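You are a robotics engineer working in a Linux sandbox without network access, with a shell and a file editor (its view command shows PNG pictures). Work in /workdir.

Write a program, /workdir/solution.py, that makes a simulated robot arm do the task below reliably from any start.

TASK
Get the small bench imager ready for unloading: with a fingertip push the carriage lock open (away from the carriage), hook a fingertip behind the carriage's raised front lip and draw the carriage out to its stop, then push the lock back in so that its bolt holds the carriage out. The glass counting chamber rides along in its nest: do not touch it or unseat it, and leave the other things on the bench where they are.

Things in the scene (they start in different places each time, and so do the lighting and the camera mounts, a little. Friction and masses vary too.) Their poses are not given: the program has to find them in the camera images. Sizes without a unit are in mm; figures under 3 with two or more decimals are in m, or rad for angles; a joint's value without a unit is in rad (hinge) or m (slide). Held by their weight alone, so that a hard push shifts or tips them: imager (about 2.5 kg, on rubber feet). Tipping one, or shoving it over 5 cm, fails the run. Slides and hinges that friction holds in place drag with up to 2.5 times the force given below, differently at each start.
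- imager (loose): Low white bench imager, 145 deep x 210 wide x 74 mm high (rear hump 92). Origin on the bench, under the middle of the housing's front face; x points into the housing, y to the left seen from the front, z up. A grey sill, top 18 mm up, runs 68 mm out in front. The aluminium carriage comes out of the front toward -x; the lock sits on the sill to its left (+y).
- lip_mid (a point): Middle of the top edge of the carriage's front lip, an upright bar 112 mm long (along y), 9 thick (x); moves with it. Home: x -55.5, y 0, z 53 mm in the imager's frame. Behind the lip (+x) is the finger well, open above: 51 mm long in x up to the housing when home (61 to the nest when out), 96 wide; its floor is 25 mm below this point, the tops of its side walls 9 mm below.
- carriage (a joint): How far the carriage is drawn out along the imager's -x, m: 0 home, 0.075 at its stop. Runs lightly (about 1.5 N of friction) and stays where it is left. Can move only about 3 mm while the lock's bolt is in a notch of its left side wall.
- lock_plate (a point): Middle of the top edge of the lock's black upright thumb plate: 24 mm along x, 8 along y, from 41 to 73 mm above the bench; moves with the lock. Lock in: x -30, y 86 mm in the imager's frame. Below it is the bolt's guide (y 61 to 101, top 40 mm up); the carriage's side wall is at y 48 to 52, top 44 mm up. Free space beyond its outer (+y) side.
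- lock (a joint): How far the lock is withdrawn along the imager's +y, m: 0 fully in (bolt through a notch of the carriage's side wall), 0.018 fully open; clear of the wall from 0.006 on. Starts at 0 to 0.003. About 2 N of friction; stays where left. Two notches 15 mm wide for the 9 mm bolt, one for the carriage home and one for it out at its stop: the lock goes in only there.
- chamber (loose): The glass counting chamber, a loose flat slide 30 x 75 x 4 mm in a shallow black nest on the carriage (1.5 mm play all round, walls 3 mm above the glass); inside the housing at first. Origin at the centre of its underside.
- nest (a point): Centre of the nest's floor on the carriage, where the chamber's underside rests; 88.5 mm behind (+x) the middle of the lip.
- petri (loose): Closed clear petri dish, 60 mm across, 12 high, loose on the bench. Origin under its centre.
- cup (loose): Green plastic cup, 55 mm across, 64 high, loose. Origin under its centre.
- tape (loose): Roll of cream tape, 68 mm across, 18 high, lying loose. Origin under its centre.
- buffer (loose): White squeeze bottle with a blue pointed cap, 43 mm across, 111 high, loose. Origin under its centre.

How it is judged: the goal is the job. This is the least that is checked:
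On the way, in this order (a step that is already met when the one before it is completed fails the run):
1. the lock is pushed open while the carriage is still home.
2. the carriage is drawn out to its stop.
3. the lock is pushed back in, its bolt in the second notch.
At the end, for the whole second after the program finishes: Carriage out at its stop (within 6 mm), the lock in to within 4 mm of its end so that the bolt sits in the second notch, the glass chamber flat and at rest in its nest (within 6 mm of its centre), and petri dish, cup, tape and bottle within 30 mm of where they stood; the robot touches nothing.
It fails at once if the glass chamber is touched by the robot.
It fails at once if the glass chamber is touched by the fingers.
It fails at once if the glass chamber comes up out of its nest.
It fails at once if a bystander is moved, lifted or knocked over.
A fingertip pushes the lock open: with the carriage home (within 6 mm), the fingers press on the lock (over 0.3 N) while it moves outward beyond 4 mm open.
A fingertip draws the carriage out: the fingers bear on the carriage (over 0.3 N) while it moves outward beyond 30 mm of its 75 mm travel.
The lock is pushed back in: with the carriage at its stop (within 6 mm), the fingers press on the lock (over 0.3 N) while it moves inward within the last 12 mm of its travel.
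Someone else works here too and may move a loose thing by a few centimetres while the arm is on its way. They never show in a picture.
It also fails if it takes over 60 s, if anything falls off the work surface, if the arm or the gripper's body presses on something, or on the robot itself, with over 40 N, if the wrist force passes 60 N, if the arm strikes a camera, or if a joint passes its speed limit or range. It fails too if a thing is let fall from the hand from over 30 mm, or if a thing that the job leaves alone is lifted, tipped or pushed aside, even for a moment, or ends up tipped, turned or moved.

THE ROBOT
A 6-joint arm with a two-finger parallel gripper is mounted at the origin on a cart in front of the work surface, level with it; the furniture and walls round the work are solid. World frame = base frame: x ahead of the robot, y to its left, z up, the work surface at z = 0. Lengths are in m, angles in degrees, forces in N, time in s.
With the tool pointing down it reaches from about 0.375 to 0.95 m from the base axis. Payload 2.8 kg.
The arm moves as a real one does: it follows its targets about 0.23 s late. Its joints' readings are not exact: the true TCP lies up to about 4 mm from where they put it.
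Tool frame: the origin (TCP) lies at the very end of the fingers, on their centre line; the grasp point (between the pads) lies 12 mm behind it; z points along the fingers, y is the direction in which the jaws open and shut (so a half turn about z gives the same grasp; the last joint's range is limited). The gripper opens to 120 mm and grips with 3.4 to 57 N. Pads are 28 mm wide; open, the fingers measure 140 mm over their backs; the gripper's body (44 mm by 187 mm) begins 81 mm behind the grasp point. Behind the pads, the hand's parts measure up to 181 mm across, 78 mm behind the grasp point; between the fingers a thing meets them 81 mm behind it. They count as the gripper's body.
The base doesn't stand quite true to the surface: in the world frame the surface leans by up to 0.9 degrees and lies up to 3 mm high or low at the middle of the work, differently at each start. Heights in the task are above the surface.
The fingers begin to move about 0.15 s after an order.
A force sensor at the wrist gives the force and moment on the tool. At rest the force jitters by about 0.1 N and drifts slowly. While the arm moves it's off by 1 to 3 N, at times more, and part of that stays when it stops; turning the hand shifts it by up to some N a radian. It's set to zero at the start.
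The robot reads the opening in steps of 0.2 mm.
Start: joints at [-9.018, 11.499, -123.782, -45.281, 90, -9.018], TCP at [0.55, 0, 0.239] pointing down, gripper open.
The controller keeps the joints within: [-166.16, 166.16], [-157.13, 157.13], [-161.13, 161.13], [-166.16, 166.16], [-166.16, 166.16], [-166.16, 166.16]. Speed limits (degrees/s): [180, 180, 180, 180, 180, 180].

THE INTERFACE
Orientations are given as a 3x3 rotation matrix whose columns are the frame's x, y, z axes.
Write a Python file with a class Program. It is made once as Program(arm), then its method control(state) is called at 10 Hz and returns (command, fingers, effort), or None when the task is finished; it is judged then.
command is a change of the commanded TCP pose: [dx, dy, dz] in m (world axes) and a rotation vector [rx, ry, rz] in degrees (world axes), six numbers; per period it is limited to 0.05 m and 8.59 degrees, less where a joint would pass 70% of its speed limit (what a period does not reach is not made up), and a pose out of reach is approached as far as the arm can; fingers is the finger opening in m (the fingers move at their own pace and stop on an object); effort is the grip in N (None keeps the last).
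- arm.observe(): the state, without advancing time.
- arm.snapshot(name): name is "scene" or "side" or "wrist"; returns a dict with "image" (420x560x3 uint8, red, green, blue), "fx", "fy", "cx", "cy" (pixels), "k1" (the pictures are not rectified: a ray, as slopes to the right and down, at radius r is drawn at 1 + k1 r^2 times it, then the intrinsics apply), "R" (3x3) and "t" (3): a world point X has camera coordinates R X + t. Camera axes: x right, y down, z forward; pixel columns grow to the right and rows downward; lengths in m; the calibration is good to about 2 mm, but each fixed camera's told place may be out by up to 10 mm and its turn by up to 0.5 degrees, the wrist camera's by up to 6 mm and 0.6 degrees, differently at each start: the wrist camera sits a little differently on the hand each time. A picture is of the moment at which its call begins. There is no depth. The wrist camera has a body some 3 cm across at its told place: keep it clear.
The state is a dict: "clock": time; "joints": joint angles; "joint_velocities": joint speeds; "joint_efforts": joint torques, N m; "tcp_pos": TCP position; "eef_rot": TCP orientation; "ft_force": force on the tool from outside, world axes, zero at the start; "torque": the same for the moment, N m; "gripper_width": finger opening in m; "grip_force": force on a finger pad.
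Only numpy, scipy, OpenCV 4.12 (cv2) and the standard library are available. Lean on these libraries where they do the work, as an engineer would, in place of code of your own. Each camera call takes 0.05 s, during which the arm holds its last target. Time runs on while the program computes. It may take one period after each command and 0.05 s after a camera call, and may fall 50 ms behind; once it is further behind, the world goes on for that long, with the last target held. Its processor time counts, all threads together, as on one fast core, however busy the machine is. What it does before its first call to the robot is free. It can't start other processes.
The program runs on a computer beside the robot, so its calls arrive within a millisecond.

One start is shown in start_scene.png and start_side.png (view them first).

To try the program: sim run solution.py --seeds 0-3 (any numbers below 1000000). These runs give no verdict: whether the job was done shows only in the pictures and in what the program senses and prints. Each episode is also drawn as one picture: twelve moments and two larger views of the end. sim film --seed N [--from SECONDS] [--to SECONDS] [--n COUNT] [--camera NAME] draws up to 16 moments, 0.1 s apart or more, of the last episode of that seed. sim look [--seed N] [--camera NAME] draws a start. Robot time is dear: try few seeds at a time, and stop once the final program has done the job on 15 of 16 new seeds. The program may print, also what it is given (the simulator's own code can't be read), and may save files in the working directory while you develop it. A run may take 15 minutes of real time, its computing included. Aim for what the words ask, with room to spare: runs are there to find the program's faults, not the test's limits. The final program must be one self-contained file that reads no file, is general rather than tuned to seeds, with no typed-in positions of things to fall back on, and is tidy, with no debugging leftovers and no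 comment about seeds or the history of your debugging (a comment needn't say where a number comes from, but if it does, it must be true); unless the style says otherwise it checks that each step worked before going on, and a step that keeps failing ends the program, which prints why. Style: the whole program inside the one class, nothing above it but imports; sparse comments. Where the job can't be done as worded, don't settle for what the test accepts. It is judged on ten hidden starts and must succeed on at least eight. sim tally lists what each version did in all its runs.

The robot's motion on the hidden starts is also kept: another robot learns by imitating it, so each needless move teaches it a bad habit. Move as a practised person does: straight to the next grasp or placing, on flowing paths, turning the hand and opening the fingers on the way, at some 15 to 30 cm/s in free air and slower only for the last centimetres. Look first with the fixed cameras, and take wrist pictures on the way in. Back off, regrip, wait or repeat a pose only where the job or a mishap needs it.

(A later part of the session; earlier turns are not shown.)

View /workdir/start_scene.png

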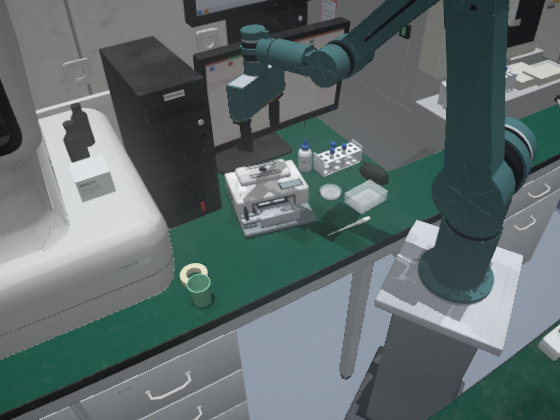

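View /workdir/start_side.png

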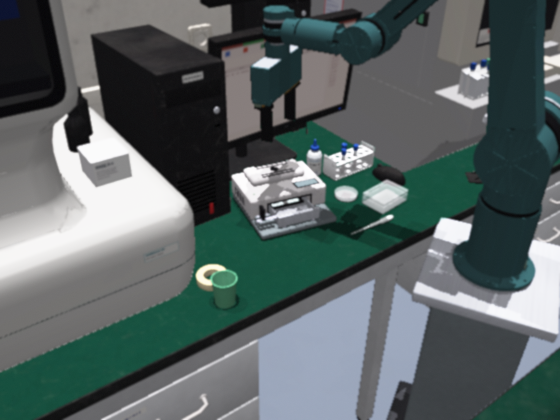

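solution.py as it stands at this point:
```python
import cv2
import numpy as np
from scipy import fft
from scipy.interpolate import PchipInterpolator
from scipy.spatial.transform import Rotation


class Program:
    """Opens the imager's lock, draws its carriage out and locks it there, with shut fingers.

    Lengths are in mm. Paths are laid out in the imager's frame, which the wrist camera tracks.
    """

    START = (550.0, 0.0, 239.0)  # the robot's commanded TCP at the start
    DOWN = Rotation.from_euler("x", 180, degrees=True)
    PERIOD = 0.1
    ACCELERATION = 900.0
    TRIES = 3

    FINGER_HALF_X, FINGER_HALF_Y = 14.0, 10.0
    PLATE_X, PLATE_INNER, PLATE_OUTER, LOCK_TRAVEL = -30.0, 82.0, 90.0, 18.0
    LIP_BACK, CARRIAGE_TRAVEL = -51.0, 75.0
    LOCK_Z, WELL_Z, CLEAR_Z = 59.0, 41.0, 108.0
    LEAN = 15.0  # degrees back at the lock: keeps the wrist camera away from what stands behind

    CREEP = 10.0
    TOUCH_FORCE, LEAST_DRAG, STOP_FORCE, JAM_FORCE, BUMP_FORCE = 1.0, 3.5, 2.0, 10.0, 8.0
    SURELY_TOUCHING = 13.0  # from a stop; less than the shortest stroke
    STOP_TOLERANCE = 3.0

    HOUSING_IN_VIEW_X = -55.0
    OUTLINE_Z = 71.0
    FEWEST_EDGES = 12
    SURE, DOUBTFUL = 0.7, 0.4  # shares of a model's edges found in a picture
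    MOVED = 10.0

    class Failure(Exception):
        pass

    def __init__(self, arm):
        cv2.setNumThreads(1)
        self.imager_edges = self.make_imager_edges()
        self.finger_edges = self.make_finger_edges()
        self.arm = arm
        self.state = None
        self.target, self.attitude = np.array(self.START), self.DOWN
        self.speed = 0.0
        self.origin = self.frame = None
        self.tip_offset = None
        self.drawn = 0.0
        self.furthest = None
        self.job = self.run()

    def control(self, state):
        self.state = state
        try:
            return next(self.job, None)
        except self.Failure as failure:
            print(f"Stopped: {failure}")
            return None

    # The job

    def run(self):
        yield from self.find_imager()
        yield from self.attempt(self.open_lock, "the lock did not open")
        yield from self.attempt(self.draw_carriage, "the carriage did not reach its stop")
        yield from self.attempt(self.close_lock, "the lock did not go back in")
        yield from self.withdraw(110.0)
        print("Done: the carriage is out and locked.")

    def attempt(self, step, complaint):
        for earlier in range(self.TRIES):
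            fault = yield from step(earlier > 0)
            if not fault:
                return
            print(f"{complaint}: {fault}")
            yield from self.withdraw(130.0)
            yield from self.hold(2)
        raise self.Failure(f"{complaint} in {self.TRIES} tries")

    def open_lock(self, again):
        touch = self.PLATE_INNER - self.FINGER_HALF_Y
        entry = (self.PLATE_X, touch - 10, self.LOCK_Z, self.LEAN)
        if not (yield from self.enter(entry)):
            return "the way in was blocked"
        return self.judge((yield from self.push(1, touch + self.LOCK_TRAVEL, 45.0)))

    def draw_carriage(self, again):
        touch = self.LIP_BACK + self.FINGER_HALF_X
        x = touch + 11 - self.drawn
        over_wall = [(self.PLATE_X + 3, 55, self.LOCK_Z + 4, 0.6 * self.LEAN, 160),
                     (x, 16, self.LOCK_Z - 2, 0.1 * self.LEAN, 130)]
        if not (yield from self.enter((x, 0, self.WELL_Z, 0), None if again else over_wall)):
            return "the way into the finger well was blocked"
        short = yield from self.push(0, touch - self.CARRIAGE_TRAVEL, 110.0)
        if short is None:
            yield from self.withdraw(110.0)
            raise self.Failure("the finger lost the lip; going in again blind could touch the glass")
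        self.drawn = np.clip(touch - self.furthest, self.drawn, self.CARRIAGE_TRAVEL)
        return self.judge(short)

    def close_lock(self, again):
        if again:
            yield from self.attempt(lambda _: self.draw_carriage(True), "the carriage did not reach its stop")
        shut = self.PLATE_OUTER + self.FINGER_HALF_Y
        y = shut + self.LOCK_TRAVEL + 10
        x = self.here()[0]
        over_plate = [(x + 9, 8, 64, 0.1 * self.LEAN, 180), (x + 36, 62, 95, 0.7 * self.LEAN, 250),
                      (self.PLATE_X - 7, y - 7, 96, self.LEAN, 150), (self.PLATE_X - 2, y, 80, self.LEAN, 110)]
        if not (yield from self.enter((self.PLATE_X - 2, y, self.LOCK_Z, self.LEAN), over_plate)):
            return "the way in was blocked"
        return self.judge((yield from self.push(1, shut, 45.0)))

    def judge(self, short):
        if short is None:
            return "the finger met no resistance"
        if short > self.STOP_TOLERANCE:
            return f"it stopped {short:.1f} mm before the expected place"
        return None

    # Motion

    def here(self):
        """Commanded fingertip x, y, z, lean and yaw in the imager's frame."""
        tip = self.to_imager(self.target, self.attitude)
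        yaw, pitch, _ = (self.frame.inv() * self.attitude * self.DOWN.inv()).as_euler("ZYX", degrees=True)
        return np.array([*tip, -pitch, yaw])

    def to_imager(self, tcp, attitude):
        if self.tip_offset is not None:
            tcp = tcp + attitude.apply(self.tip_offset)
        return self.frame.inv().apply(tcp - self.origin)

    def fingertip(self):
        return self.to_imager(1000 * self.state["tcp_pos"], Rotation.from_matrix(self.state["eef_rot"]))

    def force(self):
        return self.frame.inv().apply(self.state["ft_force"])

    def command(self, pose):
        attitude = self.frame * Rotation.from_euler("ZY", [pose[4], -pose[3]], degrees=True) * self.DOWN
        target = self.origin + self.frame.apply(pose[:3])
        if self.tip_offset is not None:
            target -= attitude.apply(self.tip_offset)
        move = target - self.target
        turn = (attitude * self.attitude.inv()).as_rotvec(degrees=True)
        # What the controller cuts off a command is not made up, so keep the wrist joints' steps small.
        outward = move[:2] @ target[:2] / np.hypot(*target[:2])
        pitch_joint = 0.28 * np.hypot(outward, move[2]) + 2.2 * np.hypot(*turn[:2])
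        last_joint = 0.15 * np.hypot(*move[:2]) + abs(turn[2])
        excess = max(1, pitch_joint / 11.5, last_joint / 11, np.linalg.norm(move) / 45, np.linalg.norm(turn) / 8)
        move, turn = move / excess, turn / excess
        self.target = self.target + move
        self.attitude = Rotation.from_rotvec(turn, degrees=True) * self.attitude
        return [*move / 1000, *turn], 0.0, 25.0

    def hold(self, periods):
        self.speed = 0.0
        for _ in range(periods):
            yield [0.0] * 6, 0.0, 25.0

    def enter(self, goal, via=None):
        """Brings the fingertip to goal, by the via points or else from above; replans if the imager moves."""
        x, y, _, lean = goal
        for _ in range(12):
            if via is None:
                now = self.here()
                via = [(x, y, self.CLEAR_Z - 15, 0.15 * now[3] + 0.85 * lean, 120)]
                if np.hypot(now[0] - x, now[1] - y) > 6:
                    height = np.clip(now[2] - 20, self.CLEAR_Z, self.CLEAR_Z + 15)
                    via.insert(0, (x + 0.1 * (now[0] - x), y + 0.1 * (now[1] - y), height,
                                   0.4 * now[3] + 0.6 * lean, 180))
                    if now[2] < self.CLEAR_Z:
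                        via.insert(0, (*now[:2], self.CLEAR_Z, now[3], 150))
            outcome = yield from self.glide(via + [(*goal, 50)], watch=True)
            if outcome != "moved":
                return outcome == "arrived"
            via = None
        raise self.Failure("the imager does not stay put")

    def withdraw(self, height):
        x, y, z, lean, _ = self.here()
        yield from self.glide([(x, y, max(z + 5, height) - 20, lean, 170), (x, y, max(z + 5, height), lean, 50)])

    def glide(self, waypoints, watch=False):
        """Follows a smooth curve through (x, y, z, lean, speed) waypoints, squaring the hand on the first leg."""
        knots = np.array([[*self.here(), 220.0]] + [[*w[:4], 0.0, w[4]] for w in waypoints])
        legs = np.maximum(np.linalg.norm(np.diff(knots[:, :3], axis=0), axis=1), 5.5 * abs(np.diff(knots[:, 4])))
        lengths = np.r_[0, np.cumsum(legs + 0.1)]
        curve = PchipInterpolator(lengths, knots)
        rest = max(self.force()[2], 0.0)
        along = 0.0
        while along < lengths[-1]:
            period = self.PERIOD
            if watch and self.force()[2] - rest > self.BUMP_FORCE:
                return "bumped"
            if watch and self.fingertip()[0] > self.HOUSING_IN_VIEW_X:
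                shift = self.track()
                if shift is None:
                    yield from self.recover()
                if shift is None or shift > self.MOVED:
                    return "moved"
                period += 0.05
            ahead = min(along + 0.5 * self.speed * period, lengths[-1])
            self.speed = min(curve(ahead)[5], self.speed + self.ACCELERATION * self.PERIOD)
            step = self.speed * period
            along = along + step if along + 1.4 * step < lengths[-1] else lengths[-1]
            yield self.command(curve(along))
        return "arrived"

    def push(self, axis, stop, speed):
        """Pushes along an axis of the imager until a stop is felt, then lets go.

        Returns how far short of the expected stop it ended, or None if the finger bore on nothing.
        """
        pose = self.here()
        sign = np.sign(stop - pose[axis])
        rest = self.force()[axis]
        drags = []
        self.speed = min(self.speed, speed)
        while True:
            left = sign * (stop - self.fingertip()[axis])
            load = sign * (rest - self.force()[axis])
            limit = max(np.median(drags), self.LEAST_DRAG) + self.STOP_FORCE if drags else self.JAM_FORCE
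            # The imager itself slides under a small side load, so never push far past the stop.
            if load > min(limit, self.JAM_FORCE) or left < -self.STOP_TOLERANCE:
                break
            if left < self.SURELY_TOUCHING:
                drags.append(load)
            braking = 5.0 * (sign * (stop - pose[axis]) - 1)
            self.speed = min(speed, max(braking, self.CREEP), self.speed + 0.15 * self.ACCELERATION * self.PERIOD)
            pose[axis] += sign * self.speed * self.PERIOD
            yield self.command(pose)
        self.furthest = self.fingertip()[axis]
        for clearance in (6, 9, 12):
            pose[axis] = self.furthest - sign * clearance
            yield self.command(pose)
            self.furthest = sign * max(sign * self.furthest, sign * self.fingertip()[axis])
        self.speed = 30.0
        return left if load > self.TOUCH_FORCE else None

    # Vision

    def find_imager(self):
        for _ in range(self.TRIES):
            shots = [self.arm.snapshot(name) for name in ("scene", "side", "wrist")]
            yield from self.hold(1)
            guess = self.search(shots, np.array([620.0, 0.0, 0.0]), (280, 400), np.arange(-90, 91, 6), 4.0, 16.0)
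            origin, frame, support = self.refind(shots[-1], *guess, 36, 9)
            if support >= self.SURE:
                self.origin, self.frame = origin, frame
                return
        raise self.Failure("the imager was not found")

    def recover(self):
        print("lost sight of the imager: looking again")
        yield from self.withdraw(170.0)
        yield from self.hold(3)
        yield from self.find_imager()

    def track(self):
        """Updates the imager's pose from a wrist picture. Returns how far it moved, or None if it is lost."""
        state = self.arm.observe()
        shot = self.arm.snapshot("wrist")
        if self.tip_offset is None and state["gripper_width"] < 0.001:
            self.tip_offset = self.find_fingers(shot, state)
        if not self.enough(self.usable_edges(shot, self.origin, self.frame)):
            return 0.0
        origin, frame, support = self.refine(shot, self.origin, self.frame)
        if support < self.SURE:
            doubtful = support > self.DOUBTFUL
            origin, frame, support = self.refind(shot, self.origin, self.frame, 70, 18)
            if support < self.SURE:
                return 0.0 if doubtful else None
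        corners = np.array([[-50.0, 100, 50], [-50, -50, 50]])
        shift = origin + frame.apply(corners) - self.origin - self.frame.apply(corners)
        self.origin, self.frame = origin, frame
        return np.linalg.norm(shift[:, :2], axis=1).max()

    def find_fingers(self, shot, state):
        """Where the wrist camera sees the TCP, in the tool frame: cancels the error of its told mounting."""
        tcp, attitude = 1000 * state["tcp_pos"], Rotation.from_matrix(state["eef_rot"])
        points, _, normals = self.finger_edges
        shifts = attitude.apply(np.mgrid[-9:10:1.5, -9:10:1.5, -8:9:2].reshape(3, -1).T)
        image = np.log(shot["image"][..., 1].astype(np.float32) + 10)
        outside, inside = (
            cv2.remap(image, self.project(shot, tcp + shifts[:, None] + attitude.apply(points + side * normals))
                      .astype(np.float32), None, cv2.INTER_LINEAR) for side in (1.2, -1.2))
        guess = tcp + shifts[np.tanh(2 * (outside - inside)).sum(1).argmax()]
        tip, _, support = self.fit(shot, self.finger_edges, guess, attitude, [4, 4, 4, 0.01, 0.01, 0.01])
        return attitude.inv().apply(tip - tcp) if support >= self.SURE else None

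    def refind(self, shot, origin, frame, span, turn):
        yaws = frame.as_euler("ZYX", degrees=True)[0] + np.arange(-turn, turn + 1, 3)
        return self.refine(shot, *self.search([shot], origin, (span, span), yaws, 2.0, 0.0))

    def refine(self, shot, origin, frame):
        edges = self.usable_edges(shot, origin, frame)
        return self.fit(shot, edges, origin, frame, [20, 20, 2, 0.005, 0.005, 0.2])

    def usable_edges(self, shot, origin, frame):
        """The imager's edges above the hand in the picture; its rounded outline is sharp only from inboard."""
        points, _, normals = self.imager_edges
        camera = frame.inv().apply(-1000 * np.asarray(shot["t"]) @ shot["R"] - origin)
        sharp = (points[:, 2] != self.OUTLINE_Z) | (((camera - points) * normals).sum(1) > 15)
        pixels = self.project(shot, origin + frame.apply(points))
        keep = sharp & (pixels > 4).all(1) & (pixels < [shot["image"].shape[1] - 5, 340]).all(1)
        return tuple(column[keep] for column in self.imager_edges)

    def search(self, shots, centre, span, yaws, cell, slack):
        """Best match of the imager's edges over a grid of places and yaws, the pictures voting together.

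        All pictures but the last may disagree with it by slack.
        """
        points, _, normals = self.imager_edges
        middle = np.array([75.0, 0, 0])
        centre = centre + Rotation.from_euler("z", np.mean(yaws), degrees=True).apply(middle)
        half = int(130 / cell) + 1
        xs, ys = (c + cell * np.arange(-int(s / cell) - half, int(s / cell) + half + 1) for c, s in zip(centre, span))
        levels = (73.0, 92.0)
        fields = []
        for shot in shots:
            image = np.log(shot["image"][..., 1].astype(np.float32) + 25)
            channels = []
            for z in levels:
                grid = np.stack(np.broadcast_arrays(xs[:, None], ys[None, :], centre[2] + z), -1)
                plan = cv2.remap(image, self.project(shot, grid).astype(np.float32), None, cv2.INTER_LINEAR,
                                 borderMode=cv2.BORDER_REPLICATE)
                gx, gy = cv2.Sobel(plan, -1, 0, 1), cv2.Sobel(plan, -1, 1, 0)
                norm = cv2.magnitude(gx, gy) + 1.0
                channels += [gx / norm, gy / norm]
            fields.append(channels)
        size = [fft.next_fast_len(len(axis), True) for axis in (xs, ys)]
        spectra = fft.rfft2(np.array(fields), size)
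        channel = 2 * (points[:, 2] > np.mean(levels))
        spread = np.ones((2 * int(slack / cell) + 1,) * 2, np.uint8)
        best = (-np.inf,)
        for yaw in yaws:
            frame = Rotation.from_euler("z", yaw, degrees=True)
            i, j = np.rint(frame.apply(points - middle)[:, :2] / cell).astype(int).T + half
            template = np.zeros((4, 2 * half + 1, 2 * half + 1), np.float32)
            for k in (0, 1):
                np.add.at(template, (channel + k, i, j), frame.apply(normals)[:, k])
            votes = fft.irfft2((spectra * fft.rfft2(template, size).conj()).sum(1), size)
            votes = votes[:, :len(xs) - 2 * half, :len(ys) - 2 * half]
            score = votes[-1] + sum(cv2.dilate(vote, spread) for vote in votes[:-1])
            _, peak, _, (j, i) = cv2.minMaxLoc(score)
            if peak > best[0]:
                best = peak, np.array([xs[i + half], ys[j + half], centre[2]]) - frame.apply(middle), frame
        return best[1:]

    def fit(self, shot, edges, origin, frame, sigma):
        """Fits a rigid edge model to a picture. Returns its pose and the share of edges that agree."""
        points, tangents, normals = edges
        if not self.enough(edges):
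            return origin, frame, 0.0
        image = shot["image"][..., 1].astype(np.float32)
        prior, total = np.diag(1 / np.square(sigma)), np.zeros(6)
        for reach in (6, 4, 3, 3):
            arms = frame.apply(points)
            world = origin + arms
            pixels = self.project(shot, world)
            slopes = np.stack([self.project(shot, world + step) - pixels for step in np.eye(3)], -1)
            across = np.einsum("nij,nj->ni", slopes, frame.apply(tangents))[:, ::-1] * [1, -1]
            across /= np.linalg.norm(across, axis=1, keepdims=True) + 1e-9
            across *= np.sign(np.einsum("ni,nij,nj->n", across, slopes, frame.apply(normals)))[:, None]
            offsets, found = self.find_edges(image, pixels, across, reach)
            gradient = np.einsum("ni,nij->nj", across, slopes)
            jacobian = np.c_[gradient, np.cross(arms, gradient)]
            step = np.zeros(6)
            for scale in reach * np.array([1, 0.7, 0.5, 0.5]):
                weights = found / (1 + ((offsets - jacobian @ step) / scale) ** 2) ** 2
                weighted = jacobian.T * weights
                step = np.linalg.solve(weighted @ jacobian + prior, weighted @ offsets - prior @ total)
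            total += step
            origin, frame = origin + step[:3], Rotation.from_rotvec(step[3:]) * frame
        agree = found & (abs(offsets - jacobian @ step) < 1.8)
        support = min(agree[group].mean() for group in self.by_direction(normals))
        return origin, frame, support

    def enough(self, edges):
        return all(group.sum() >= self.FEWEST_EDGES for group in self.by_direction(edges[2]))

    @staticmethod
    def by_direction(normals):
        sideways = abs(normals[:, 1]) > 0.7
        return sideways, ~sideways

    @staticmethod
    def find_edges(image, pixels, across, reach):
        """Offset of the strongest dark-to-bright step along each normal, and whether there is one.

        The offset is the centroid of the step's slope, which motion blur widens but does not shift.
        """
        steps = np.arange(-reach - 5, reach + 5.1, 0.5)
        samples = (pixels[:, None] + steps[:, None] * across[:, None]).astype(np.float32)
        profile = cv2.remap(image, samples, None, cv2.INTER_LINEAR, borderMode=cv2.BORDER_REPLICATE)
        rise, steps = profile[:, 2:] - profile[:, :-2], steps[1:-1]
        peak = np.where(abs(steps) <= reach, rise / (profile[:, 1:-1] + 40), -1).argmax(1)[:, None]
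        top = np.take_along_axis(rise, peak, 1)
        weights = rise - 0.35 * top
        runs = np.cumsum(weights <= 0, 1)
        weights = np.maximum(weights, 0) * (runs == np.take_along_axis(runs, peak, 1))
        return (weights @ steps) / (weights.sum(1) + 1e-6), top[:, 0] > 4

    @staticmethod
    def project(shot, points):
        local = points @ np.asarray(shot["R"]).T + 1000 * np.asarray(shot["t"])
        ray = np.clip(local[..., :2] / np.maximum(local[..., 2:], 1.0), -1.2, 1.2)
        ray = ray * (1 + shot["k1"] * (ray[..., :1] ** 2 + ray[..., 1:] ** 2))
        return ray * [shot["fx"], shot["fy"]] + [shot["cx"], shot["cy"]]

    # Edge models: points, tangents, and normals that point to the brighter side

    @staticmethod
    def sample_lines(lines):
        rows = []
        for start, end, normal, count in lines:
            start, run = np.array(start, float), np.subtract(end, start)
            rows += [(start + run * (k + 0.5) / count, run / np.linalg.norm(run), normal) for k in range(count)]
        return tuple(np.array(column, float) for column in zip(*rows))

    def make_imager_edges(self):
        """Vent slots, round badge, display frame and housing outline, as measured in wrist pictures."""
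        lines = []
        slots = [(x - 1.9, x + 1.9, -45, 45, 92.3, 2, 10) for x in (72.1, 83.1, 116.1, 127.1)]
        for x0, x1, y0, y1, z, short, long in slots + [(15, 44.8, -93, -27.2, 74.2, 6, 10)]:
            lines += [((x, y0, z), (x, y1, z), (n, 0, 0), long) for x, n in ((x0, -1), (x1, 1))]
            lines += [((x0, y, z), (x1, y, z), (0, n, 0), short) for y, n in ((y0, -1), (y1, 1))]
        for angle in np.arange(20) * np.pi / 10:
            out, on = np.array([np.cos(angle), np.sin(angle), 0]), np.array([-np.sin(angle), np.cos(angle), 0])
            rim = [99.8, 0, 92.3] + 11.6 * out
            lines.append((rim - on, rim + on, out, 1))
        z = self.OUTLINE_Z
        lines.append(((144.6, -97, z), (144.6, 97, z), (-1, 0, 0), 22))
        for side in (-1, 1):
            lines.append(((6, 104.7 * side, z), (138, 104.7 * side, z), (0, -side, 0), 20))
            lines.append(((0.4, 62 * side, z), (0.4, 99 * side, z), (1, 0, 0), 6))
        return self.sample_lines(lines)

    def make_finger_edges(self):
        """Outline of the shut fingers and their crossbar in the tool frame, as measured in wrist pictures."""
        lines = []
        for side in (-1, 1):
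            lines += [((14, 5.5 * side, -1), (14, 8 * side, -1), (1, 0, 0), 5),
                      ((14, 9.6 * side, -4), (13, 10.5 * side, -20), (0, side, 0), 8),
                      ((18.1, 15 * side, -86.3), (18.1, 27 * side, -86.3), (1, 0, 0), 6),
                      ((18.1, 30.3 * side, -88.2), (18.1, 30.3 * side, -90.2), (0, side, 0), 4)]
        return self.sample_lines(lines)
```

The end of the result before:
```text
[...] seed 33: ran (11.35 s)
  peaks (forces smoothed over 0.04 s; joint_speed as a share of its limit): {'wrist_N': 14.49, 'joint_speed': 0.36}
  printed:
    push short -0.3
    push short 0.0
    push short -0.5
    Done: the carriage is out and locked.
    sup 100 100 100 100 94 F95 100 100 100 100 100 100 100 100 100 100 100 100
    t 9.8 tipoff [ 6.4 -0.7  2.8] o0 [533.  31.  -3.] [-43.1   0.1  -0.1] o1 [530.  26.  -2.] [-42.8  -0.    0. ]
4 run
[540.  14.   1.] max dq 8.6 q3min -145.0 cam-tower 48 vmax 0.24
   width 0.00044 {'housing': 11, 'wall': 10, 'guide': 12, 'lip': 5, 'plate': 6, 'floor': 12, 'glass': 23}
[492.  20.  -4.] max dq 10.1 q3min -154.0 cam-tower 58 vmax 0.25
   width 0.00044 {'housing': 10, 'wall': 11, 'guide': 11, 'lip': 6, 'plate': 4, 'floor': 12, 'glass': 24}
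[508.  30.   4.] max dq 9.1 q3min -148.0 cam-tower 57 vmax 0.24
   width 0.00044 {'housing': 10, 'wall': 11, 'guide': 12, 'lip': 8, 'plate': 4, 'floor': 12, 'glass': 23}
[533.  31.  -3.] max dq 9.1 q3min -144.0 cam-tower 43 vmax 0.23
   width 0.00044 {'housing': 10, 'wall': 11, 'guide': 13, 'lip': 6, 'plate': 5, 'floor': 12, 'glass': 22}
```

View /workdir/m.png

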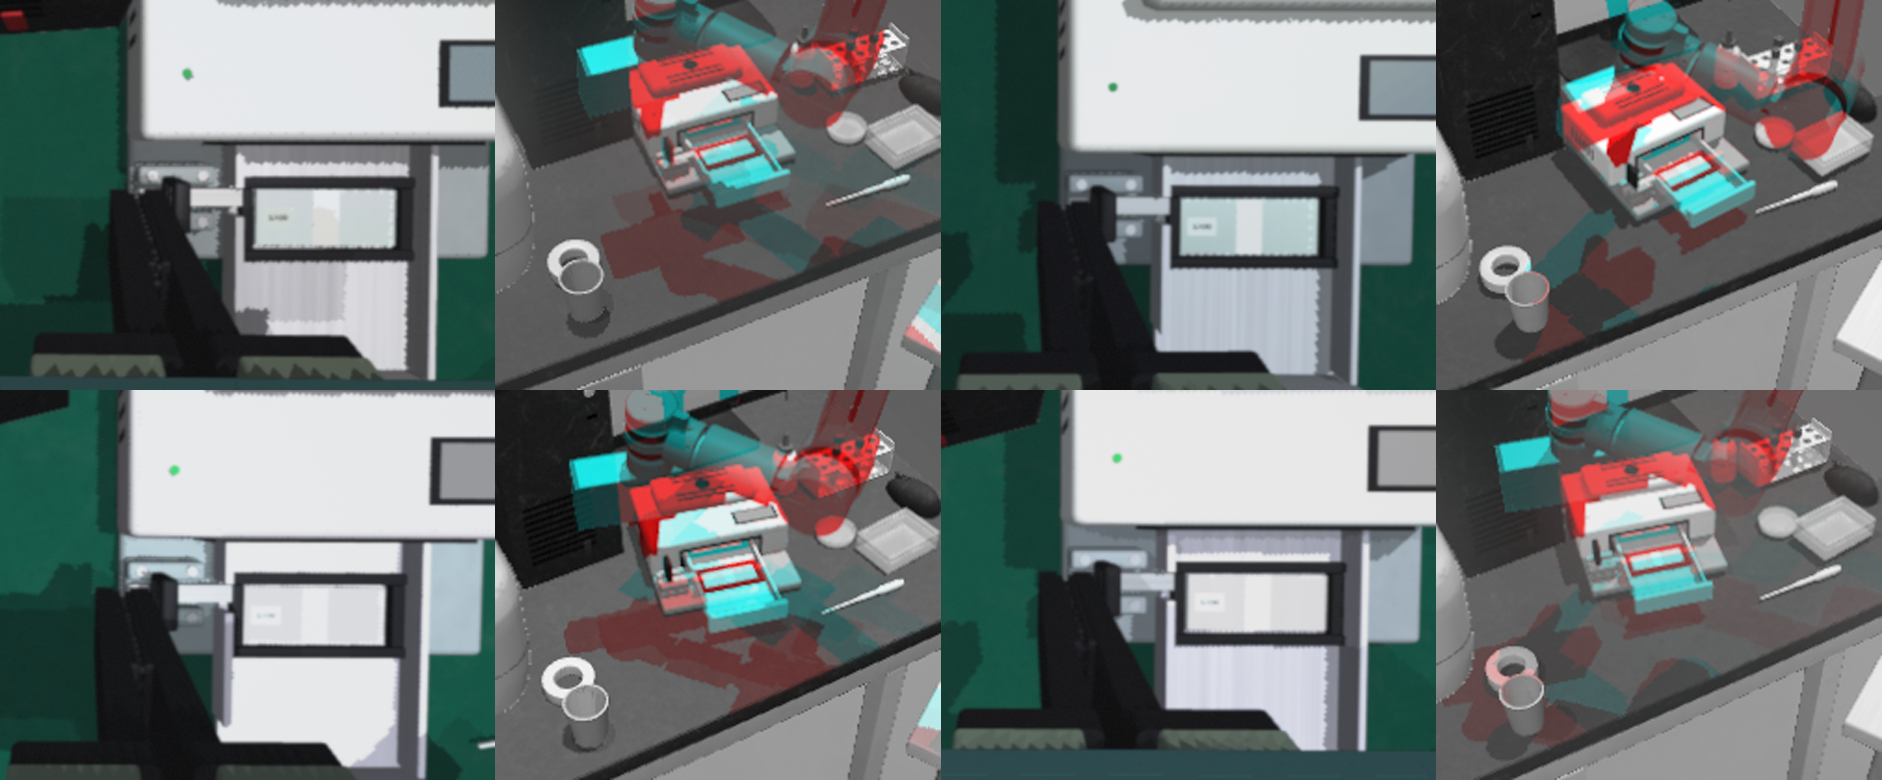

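```bash
cd /workdir; python3 - <<'E'
s=open('solution.py').read()
def rep(a,b):
    global s
    assert s.count(a)==1,a
    s=s.replace(a,b)
rep("y = shut + self.LOCK_TRAVEL + 10","y = shut + self.LOCK_TRAVEL + 12")
rep("(self.PLATE_X - 7, y - 7, 96, self.LEAN, 150), (self.PLATE_X - 2, y, 80, self.LEAN, 110)]","(self.PLATE_X - 7, y - 6, 98, self.LEAN, 150), (self.PLATE_X - 2, y, 84, self.LEAN, 110)]")
open('solution.py','w').write(s)
E
python3 dev/kin.py | tail -6
cat > dev/mont.py <<'E'
import cv2,numpy as np,glob,sys,os
im=[]
for s in range(int(sys.argv[1]),int(sys.argv[2])+1):
    f=max(glob.glob(f'pics/film_*_{s}.png'),key=os.path.getmtime);a=cv2.imread(f)
    i=np.hstack([a[790:1060,270:600],a[800:1070,770:1050]]);i=cv2.resize(i,None,fx=1.5,fy=1.5,interpolation=cv2.INTER_CUBIC);cv2.putText(i,str(s),(5,25),0,.8,(0,255,255),2);im.append(i)
cv2.imwrite('m.png',np.vstack([np.hstack(im[i:i+2]) for i in range(0,len(im),2)]))
E
sim run solution.py --seeds 100-107 | grep -v -e drawn -e printed; python3 dev/mont.py 100 107
```

View /workdir/m.png

```text
max [   3.6    7.2    4.8   11.1    3.4   10.3 -136.5  -90.7   14.3   86.     1. ] 
med [   3.     5.3    3.7    7.9    2.9    9.6 -147.1 -103.6    9.3   84.     1. ] 
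min [   2.4    4.3    3.3    5.7    2.3    6.7 -157.2 -119.8    4.8   83.     1. ]
max [   4.9    8.2    5.5   11.2    3.3   10.4 -136.6  -92.8   19.2   86.     1. ] 
med [   3.2    5.8    3.7    8.6    2.9    9.5 -147.5 -105.1   10.5   84.     1. ] 
min [   2.7    4.5    3.2    5.8    1.9    6.6 -158.7 -120.4    4.7   82.     1. ]
seed 100: refused: no start without overlap in 40 draws; the last: pc_a (pc_a_c0) and imager (imager_c0) overlap by 12.5 mm
seed 101: ran (10.9 s)
  peaks (forces smoothed over 0.04 s; joint_speed as a share of its limit): {'wrist_N': 12.65, 'joint_speed': 0.36}
    Done: the carriage is out and locked.
seed 102: ran (10.95 s)
  peaks (forces smoothed over 0.04 s; joint_speed as a share of its limit): {'wrist_N': 13.89, 'joint_speed': 0.39}
    Done: the carriage is out and locked.
seed 103: ran (10.65 s)
  peaks (forces smoothed over 0.04 s; joint_speed as a share of its limit): {'wrist_N': 11.72, 'joint_speed': 0.36}
    Done: the carriage is out and locked.
seed 104: ran (11.0 s)
  peaks (forces smoothed over 0.04 s; joint_speed as a share of its limit): {'wrist_N': 14.63, 'joint_speed': 0.35}
    Done: the carriage is out and locked.
seed 105: ran (10.75 s)
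  peaks (forces smoothed over 0.04 s; joint_speed as a share of its limit): {'wrist_N': 12.04, 'joint_speed': 0.36}
    Done: the carriage is out and locked.
seed 106: ran (11.1 s)
  peaks (forces smoothed over 0.04 s; joint_speed as a share of its limit): {'wrist_N': 13.37, 'joint_speed': 0.38}
    Done: the carriage is out and locked.
seed 107: ran (11.05 s)
  peaks (forces smoothed over 0.04 s; joint_speed as a share of its limit): {'wrist_N': 12.95, 'joint_speed': 0.38}
    Done: the carriage is out and locked.
8 run; prints shown for 7 of 8 runs
Traceback (most recent call last):
  File "/workdir/dev/mont.py", line 4, in <module>
    f=max(glob.glob(f'pics/film_*_{s}.png'),key=os.path.getmtime);a=cv2.imread(f)
ValueError: max() iterable argument is empty
```

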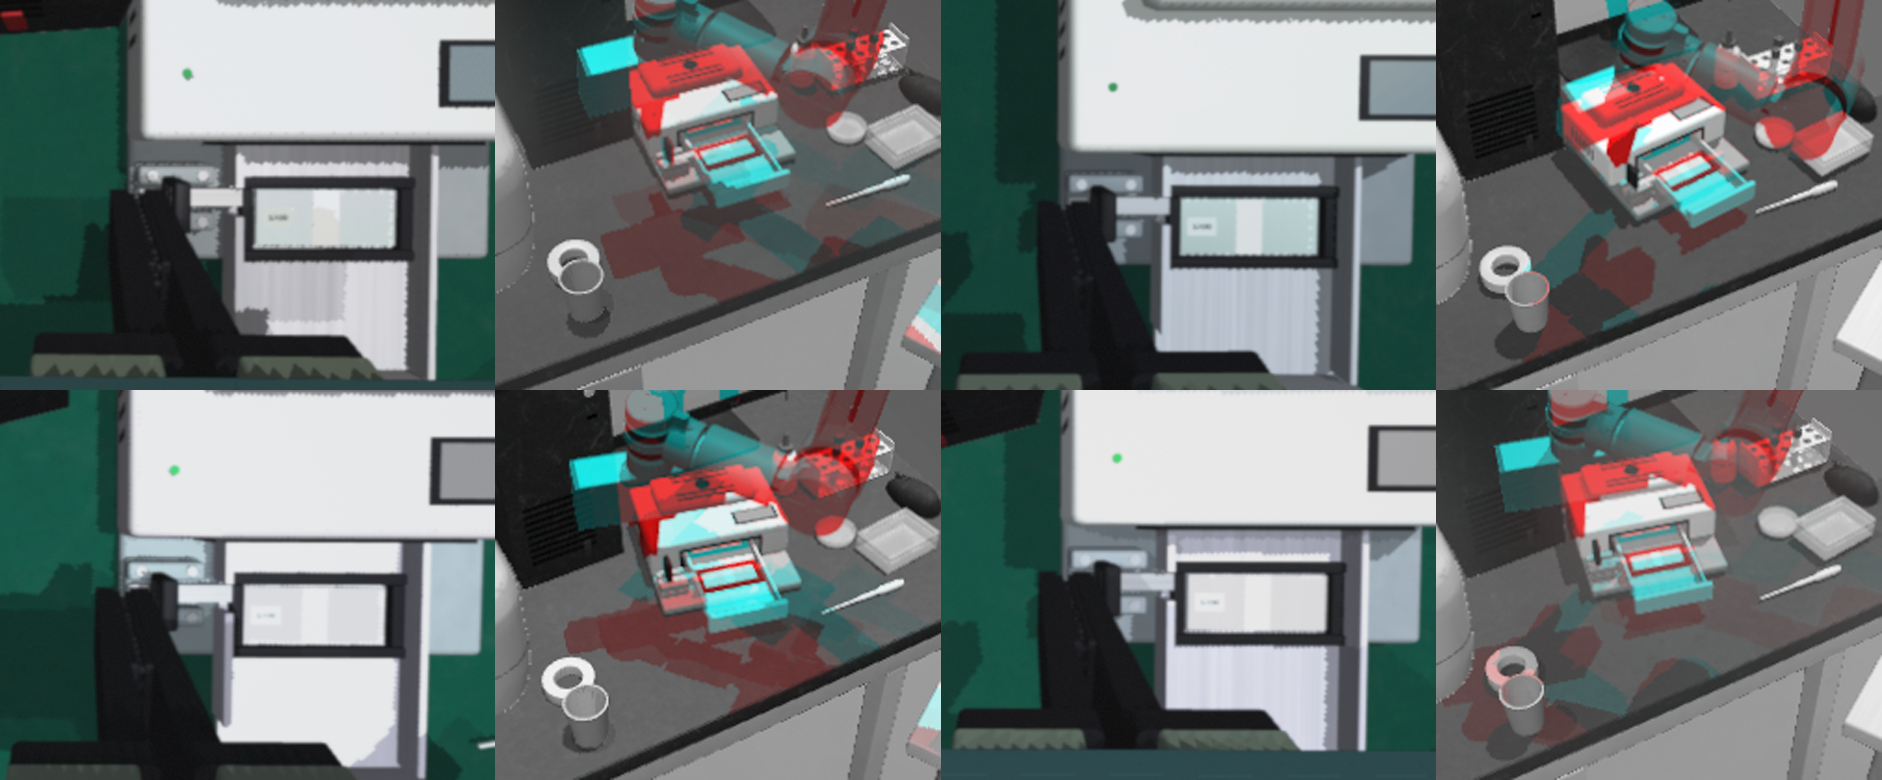

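```bash
cd /workdir; sim run solution.py --seeds 108-116 | grep -v -e drawn -e printed; ls pics | grep -E '_1[01][0-9].png' | wc -l; python3 dev/mont.py 101 108; cp m.png m2.png; python3 dev/mont.py 109 116
```

View /workdir/m2.png

View /workdir/m.png

```text
seed 108: ran (10.95 s)
  peaks (forces smoothed over 0.04 s; joint_speed as a share of its limit): {'wrist_N': 14.97, 'joint_speed': 0.37}
    Done: the carriage is out and locked.
seed 109: ran (11.0 s)
  peaks (forces smoothed over 0.04 s; joint_speed as a share of its limit): {'wrist_N': 10.92, 'joint_speed': 0.36}
    Done: the carriage is out and locked.
seed 110: ran (10.8 s)
  peaks (forces smoothed over 0.04 s; joint_speed as a share of its limit): {'wrist_N': 13.57, 'joint_speed': 0.36}
    Done: the carriage is out and locked.
seed 111: ran (11.2 s)
  peaks (forces smoothed over 0.04 s; joint_speed as a share of its limit): {'wrist_N': 12.29, 'joint_speed': 0.36}
    Done: the carriage is out and locked.
seed 112: ran (11.25 s)
  peaks (forces smoothed over 0.04 s; joint_speed as a share of its limit): {'wrist_N': 14.96, 'joint_speed': 0.39}
    Done: the carriage is out and locked.
seed 113: ran (11.05 s)
  peaks (forces smoothed over 0.04 s; joint_speed as a share of its limit): {'wrist_N': 13.07, 'joint_speed': 0.36}
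    Done: the carriage is out and locked.
seed 114: ran (10.9 s)
  peaks (forces smoothed over 0.04 s; joint_speed as a share of its limit): {'wrist_N': 8.49, 'joint_speed': 0.36}
    Done: the carriage is out and locked.
seed 115: ran (11.05 s)
  peaks (forces smoothed over 0.04 s; joint_speed as a share of its limit): {'wrist_N': 11.65, 'joint_speed': 0.37}
    Done: the carriage is out and locked.
seed 116: ran (11.2 s)
  peaks (forces smoothed over 0.04 s; joint_speed as a share of its limit): {'wrist_N': 14.55, 'joint_speed': 0.37}
    Done: the carriage is out and locked.
9 run
16
```

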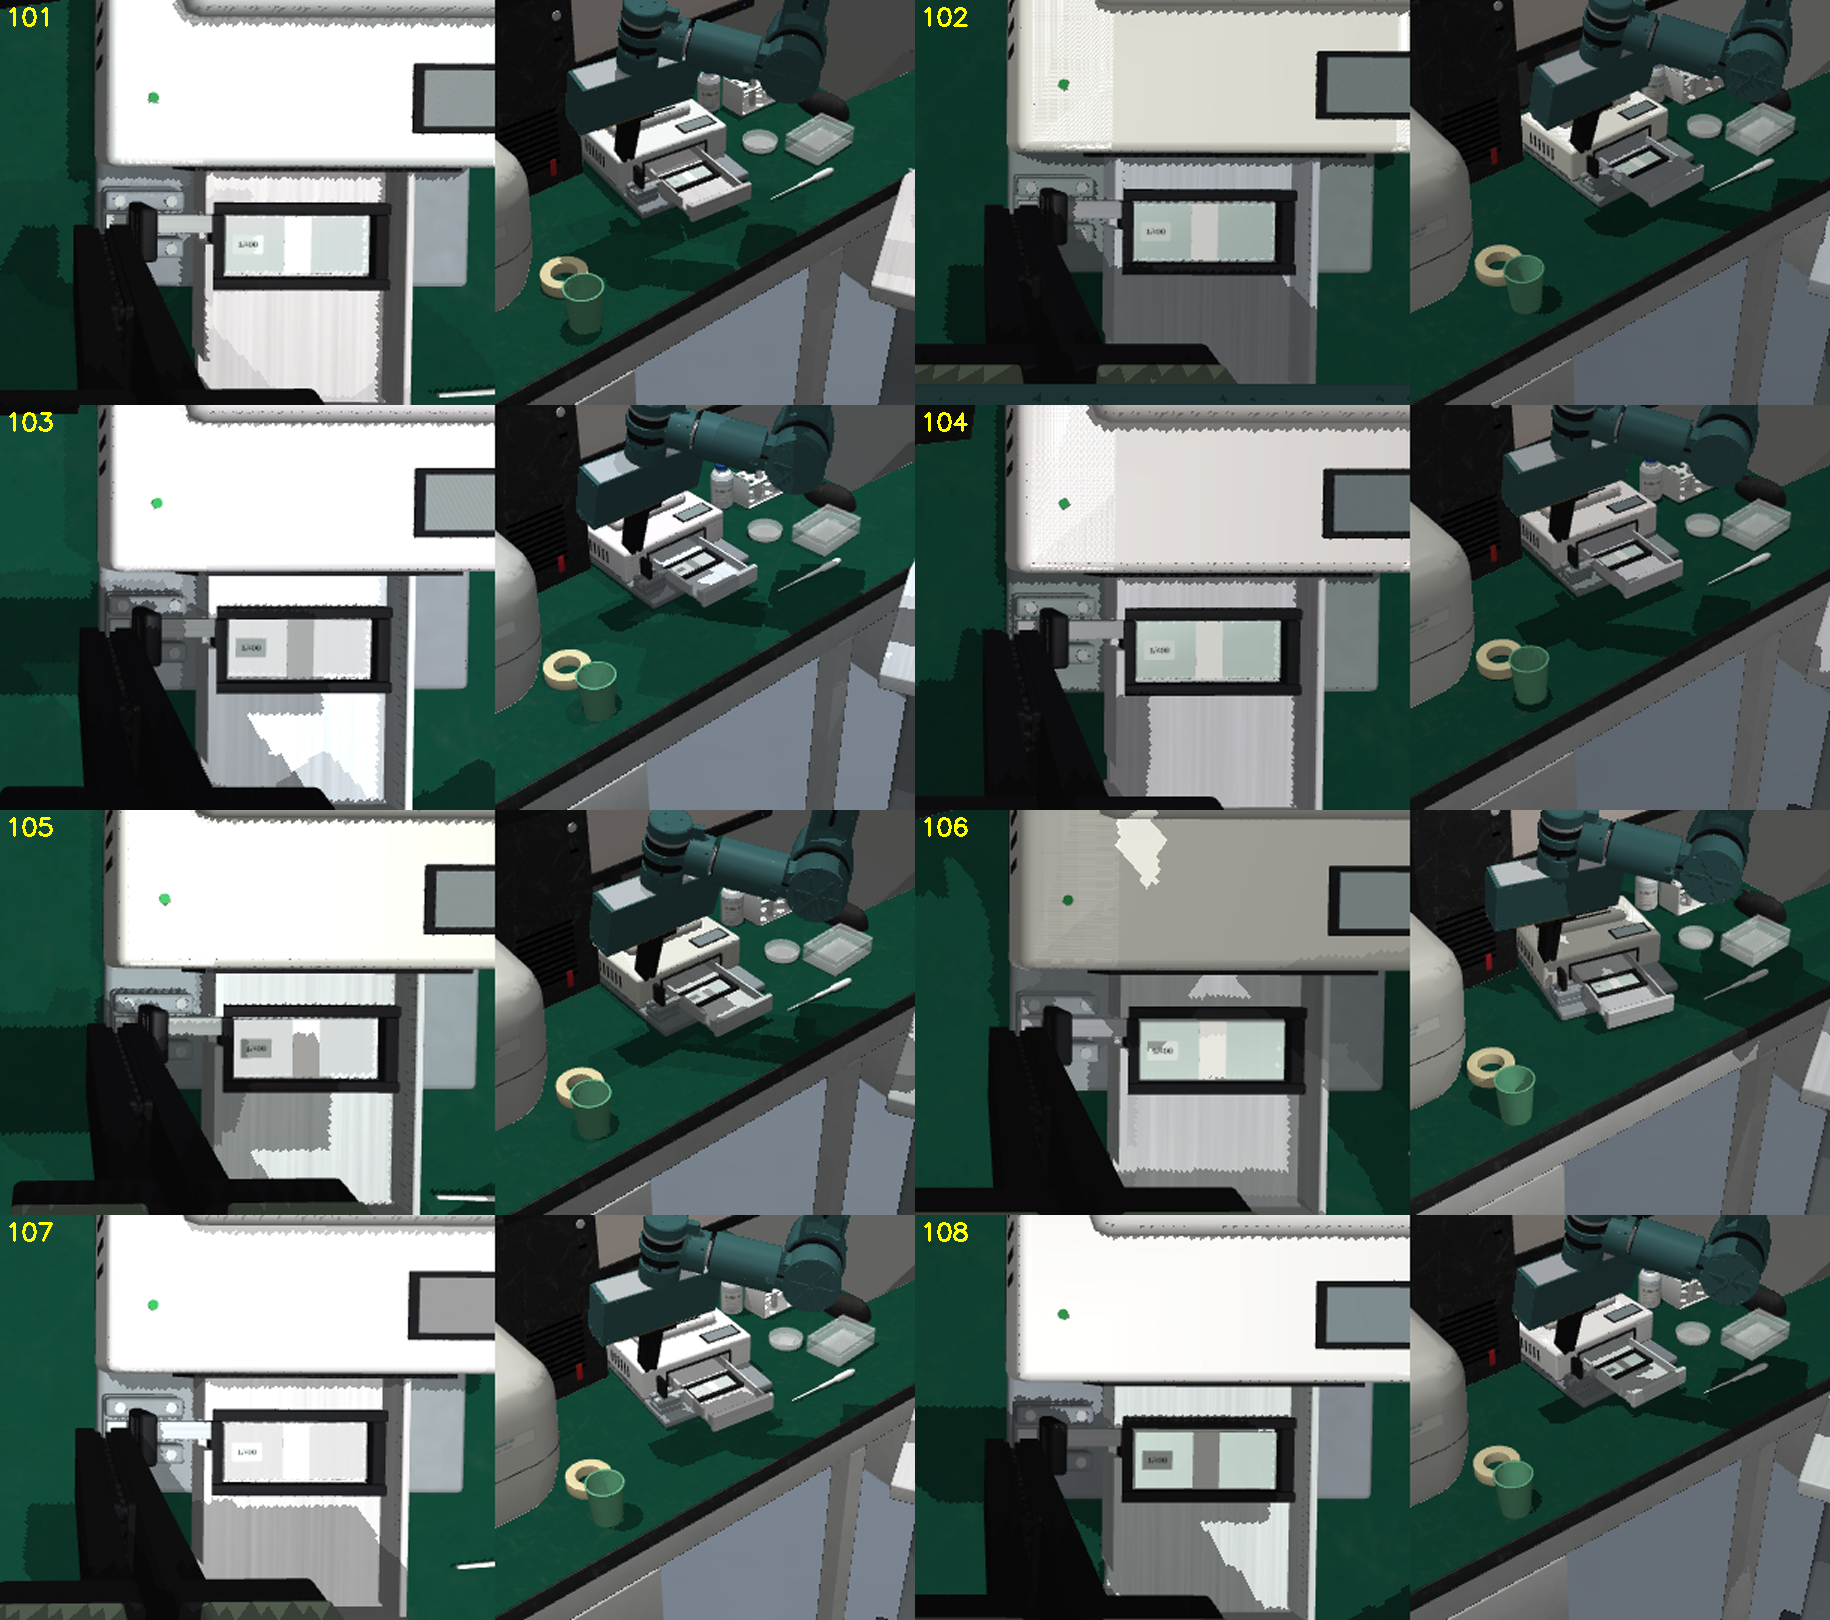

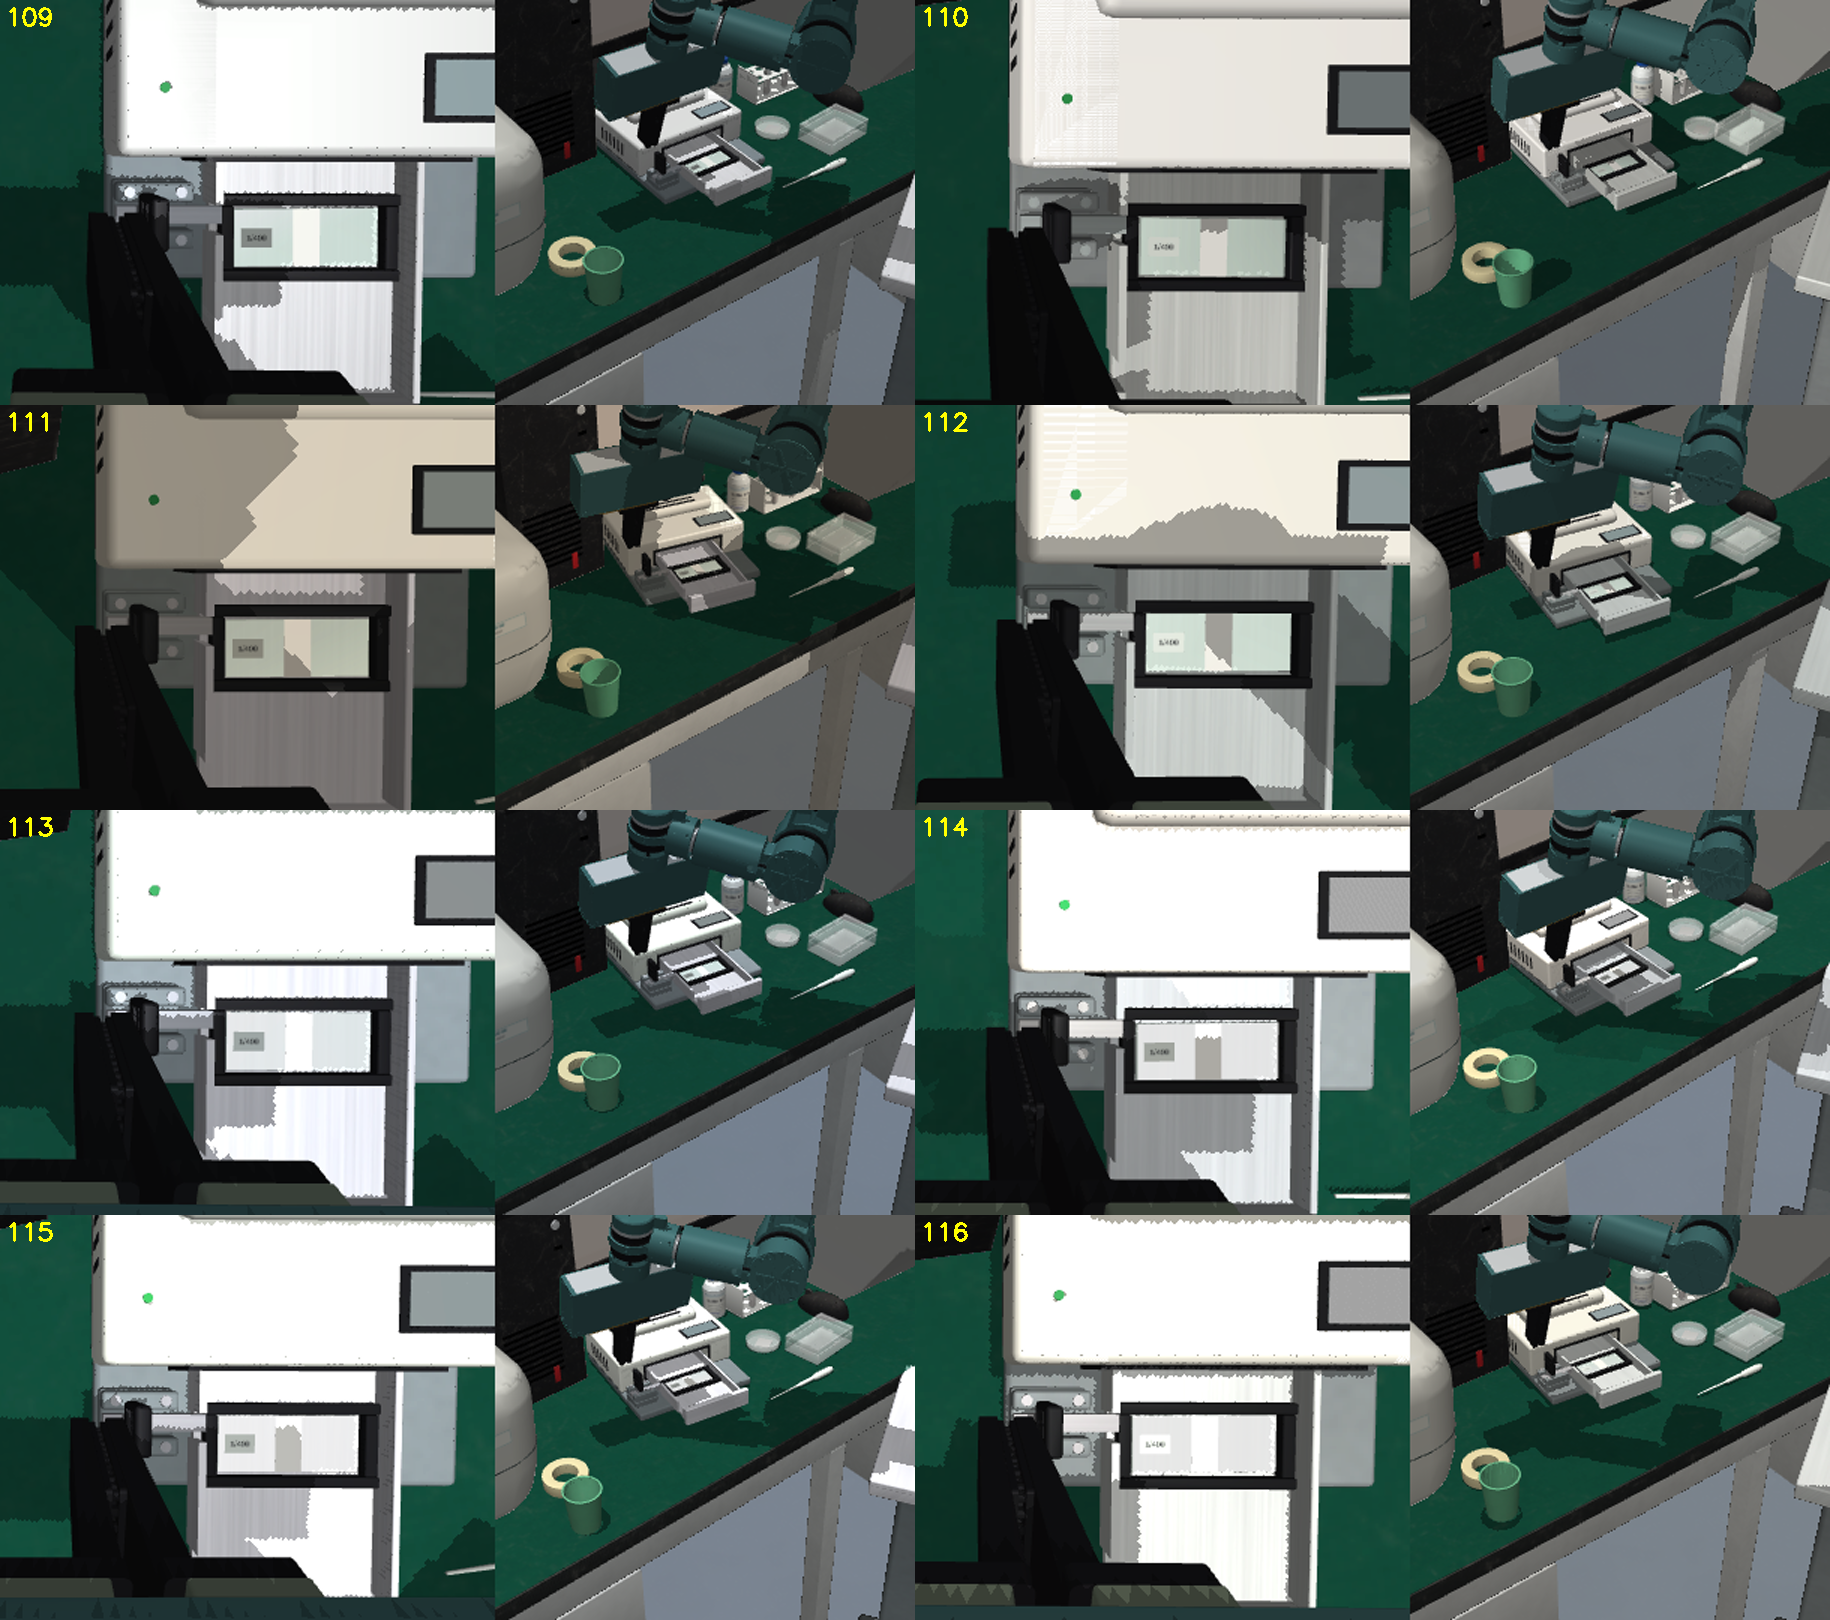

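```bash
cd /workdir; sim tally; awk 'length>120' solution.py; grep -n '#' solution.py
```

```text
version 1, dev/probe0.py: 1 runs, on seeds 0; peak wrist force 0 N, highest fall 0 mm, largest shift of a thing to be left alone 0 mm
version 2, dev/probe1.py: 1 runs, on seeds 0; peak wrist force 2 N, highest fall 0 mm, largest shift of a thing to be left alone 0 mm
version 3, dev/t.py: 1 runs, on seeds 0; peak wrist force 16 N, highest fall 0 mm, largest shift of a thing to be left alone 0 mm
version 4, dev/t.py: 1 runs, on seeds 0; peak wrist force 16 N, highest fall 0 mm, largest shift of a thing to be left alone 0 mm
version 5, dev/t.py: 4 runs, on seeds 9,12-14; peak wrist force 13 N, highest fall 0 mm, largest shift of a thing to be left alone 0 mm
version 6, dev/t.py: 6 runs, on seeds 20-25; peak wrist force 14 N, highest fall 0 mm, largest shift of a thing to be left alone 0 mm
version 7, dev/t.py: 1 runs, on seeds 24; peak wrist force 17 N, highest fall 0 mm, largest shift of a thing to be left alone 0 mm
version 8, dev/t.py: 1 runs, on seeds 26; peak wrist force 12 N, highest fall 0 mm, largest shift of a thing to be left alone 0 mm
version 9, dev/t.py: 1 runs, on seeds 26; peak wrist force 11 N, highest fall 0 mm, largest shift of a thing to be left alone 0 mm
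version 10, dev/t.py: 1 runs, on seeds 27; peak wrist force 10 N, highest fall 0 mm, largest shift of a thing to be left alone 0 mm
version 11, dev/t.py: 4 runs, on seeds 30-33; peak wrist force 15 N, highest fall 0 mm, largest shift of a thing to be left alone 0 mm
version 12, solution.py as it stands: 16 runs, on seeds 101-116; peak wrist force 15 N, highest fall 0 mm, largest shift of a thing to be left alone 0 mm
14:    START = (550.0, 0.0, 239.0)  # the robot's commanded TCP at the start
24:    LEAN = 15.0  # degrees back at the lock: keeps the wrist camera away from what stands behind
28:    SURELY_TOUCHING = 13.0  # from a stop; less than the shortest stroke
34:    SURE, DOUBTFUL = 0.7, 0.4  # shares of a model's edges found in a picture
62:    # The job
122:    # Motion
148:        # What the controller cuts off a command is not made up, so keep the wrist joints' steps small.
226:            # The imager itself slides under a small side load, so never push far past the stop.
243:    # Vision
414:    # Edge models: points, tangents, and normals that point to the brighter side
```

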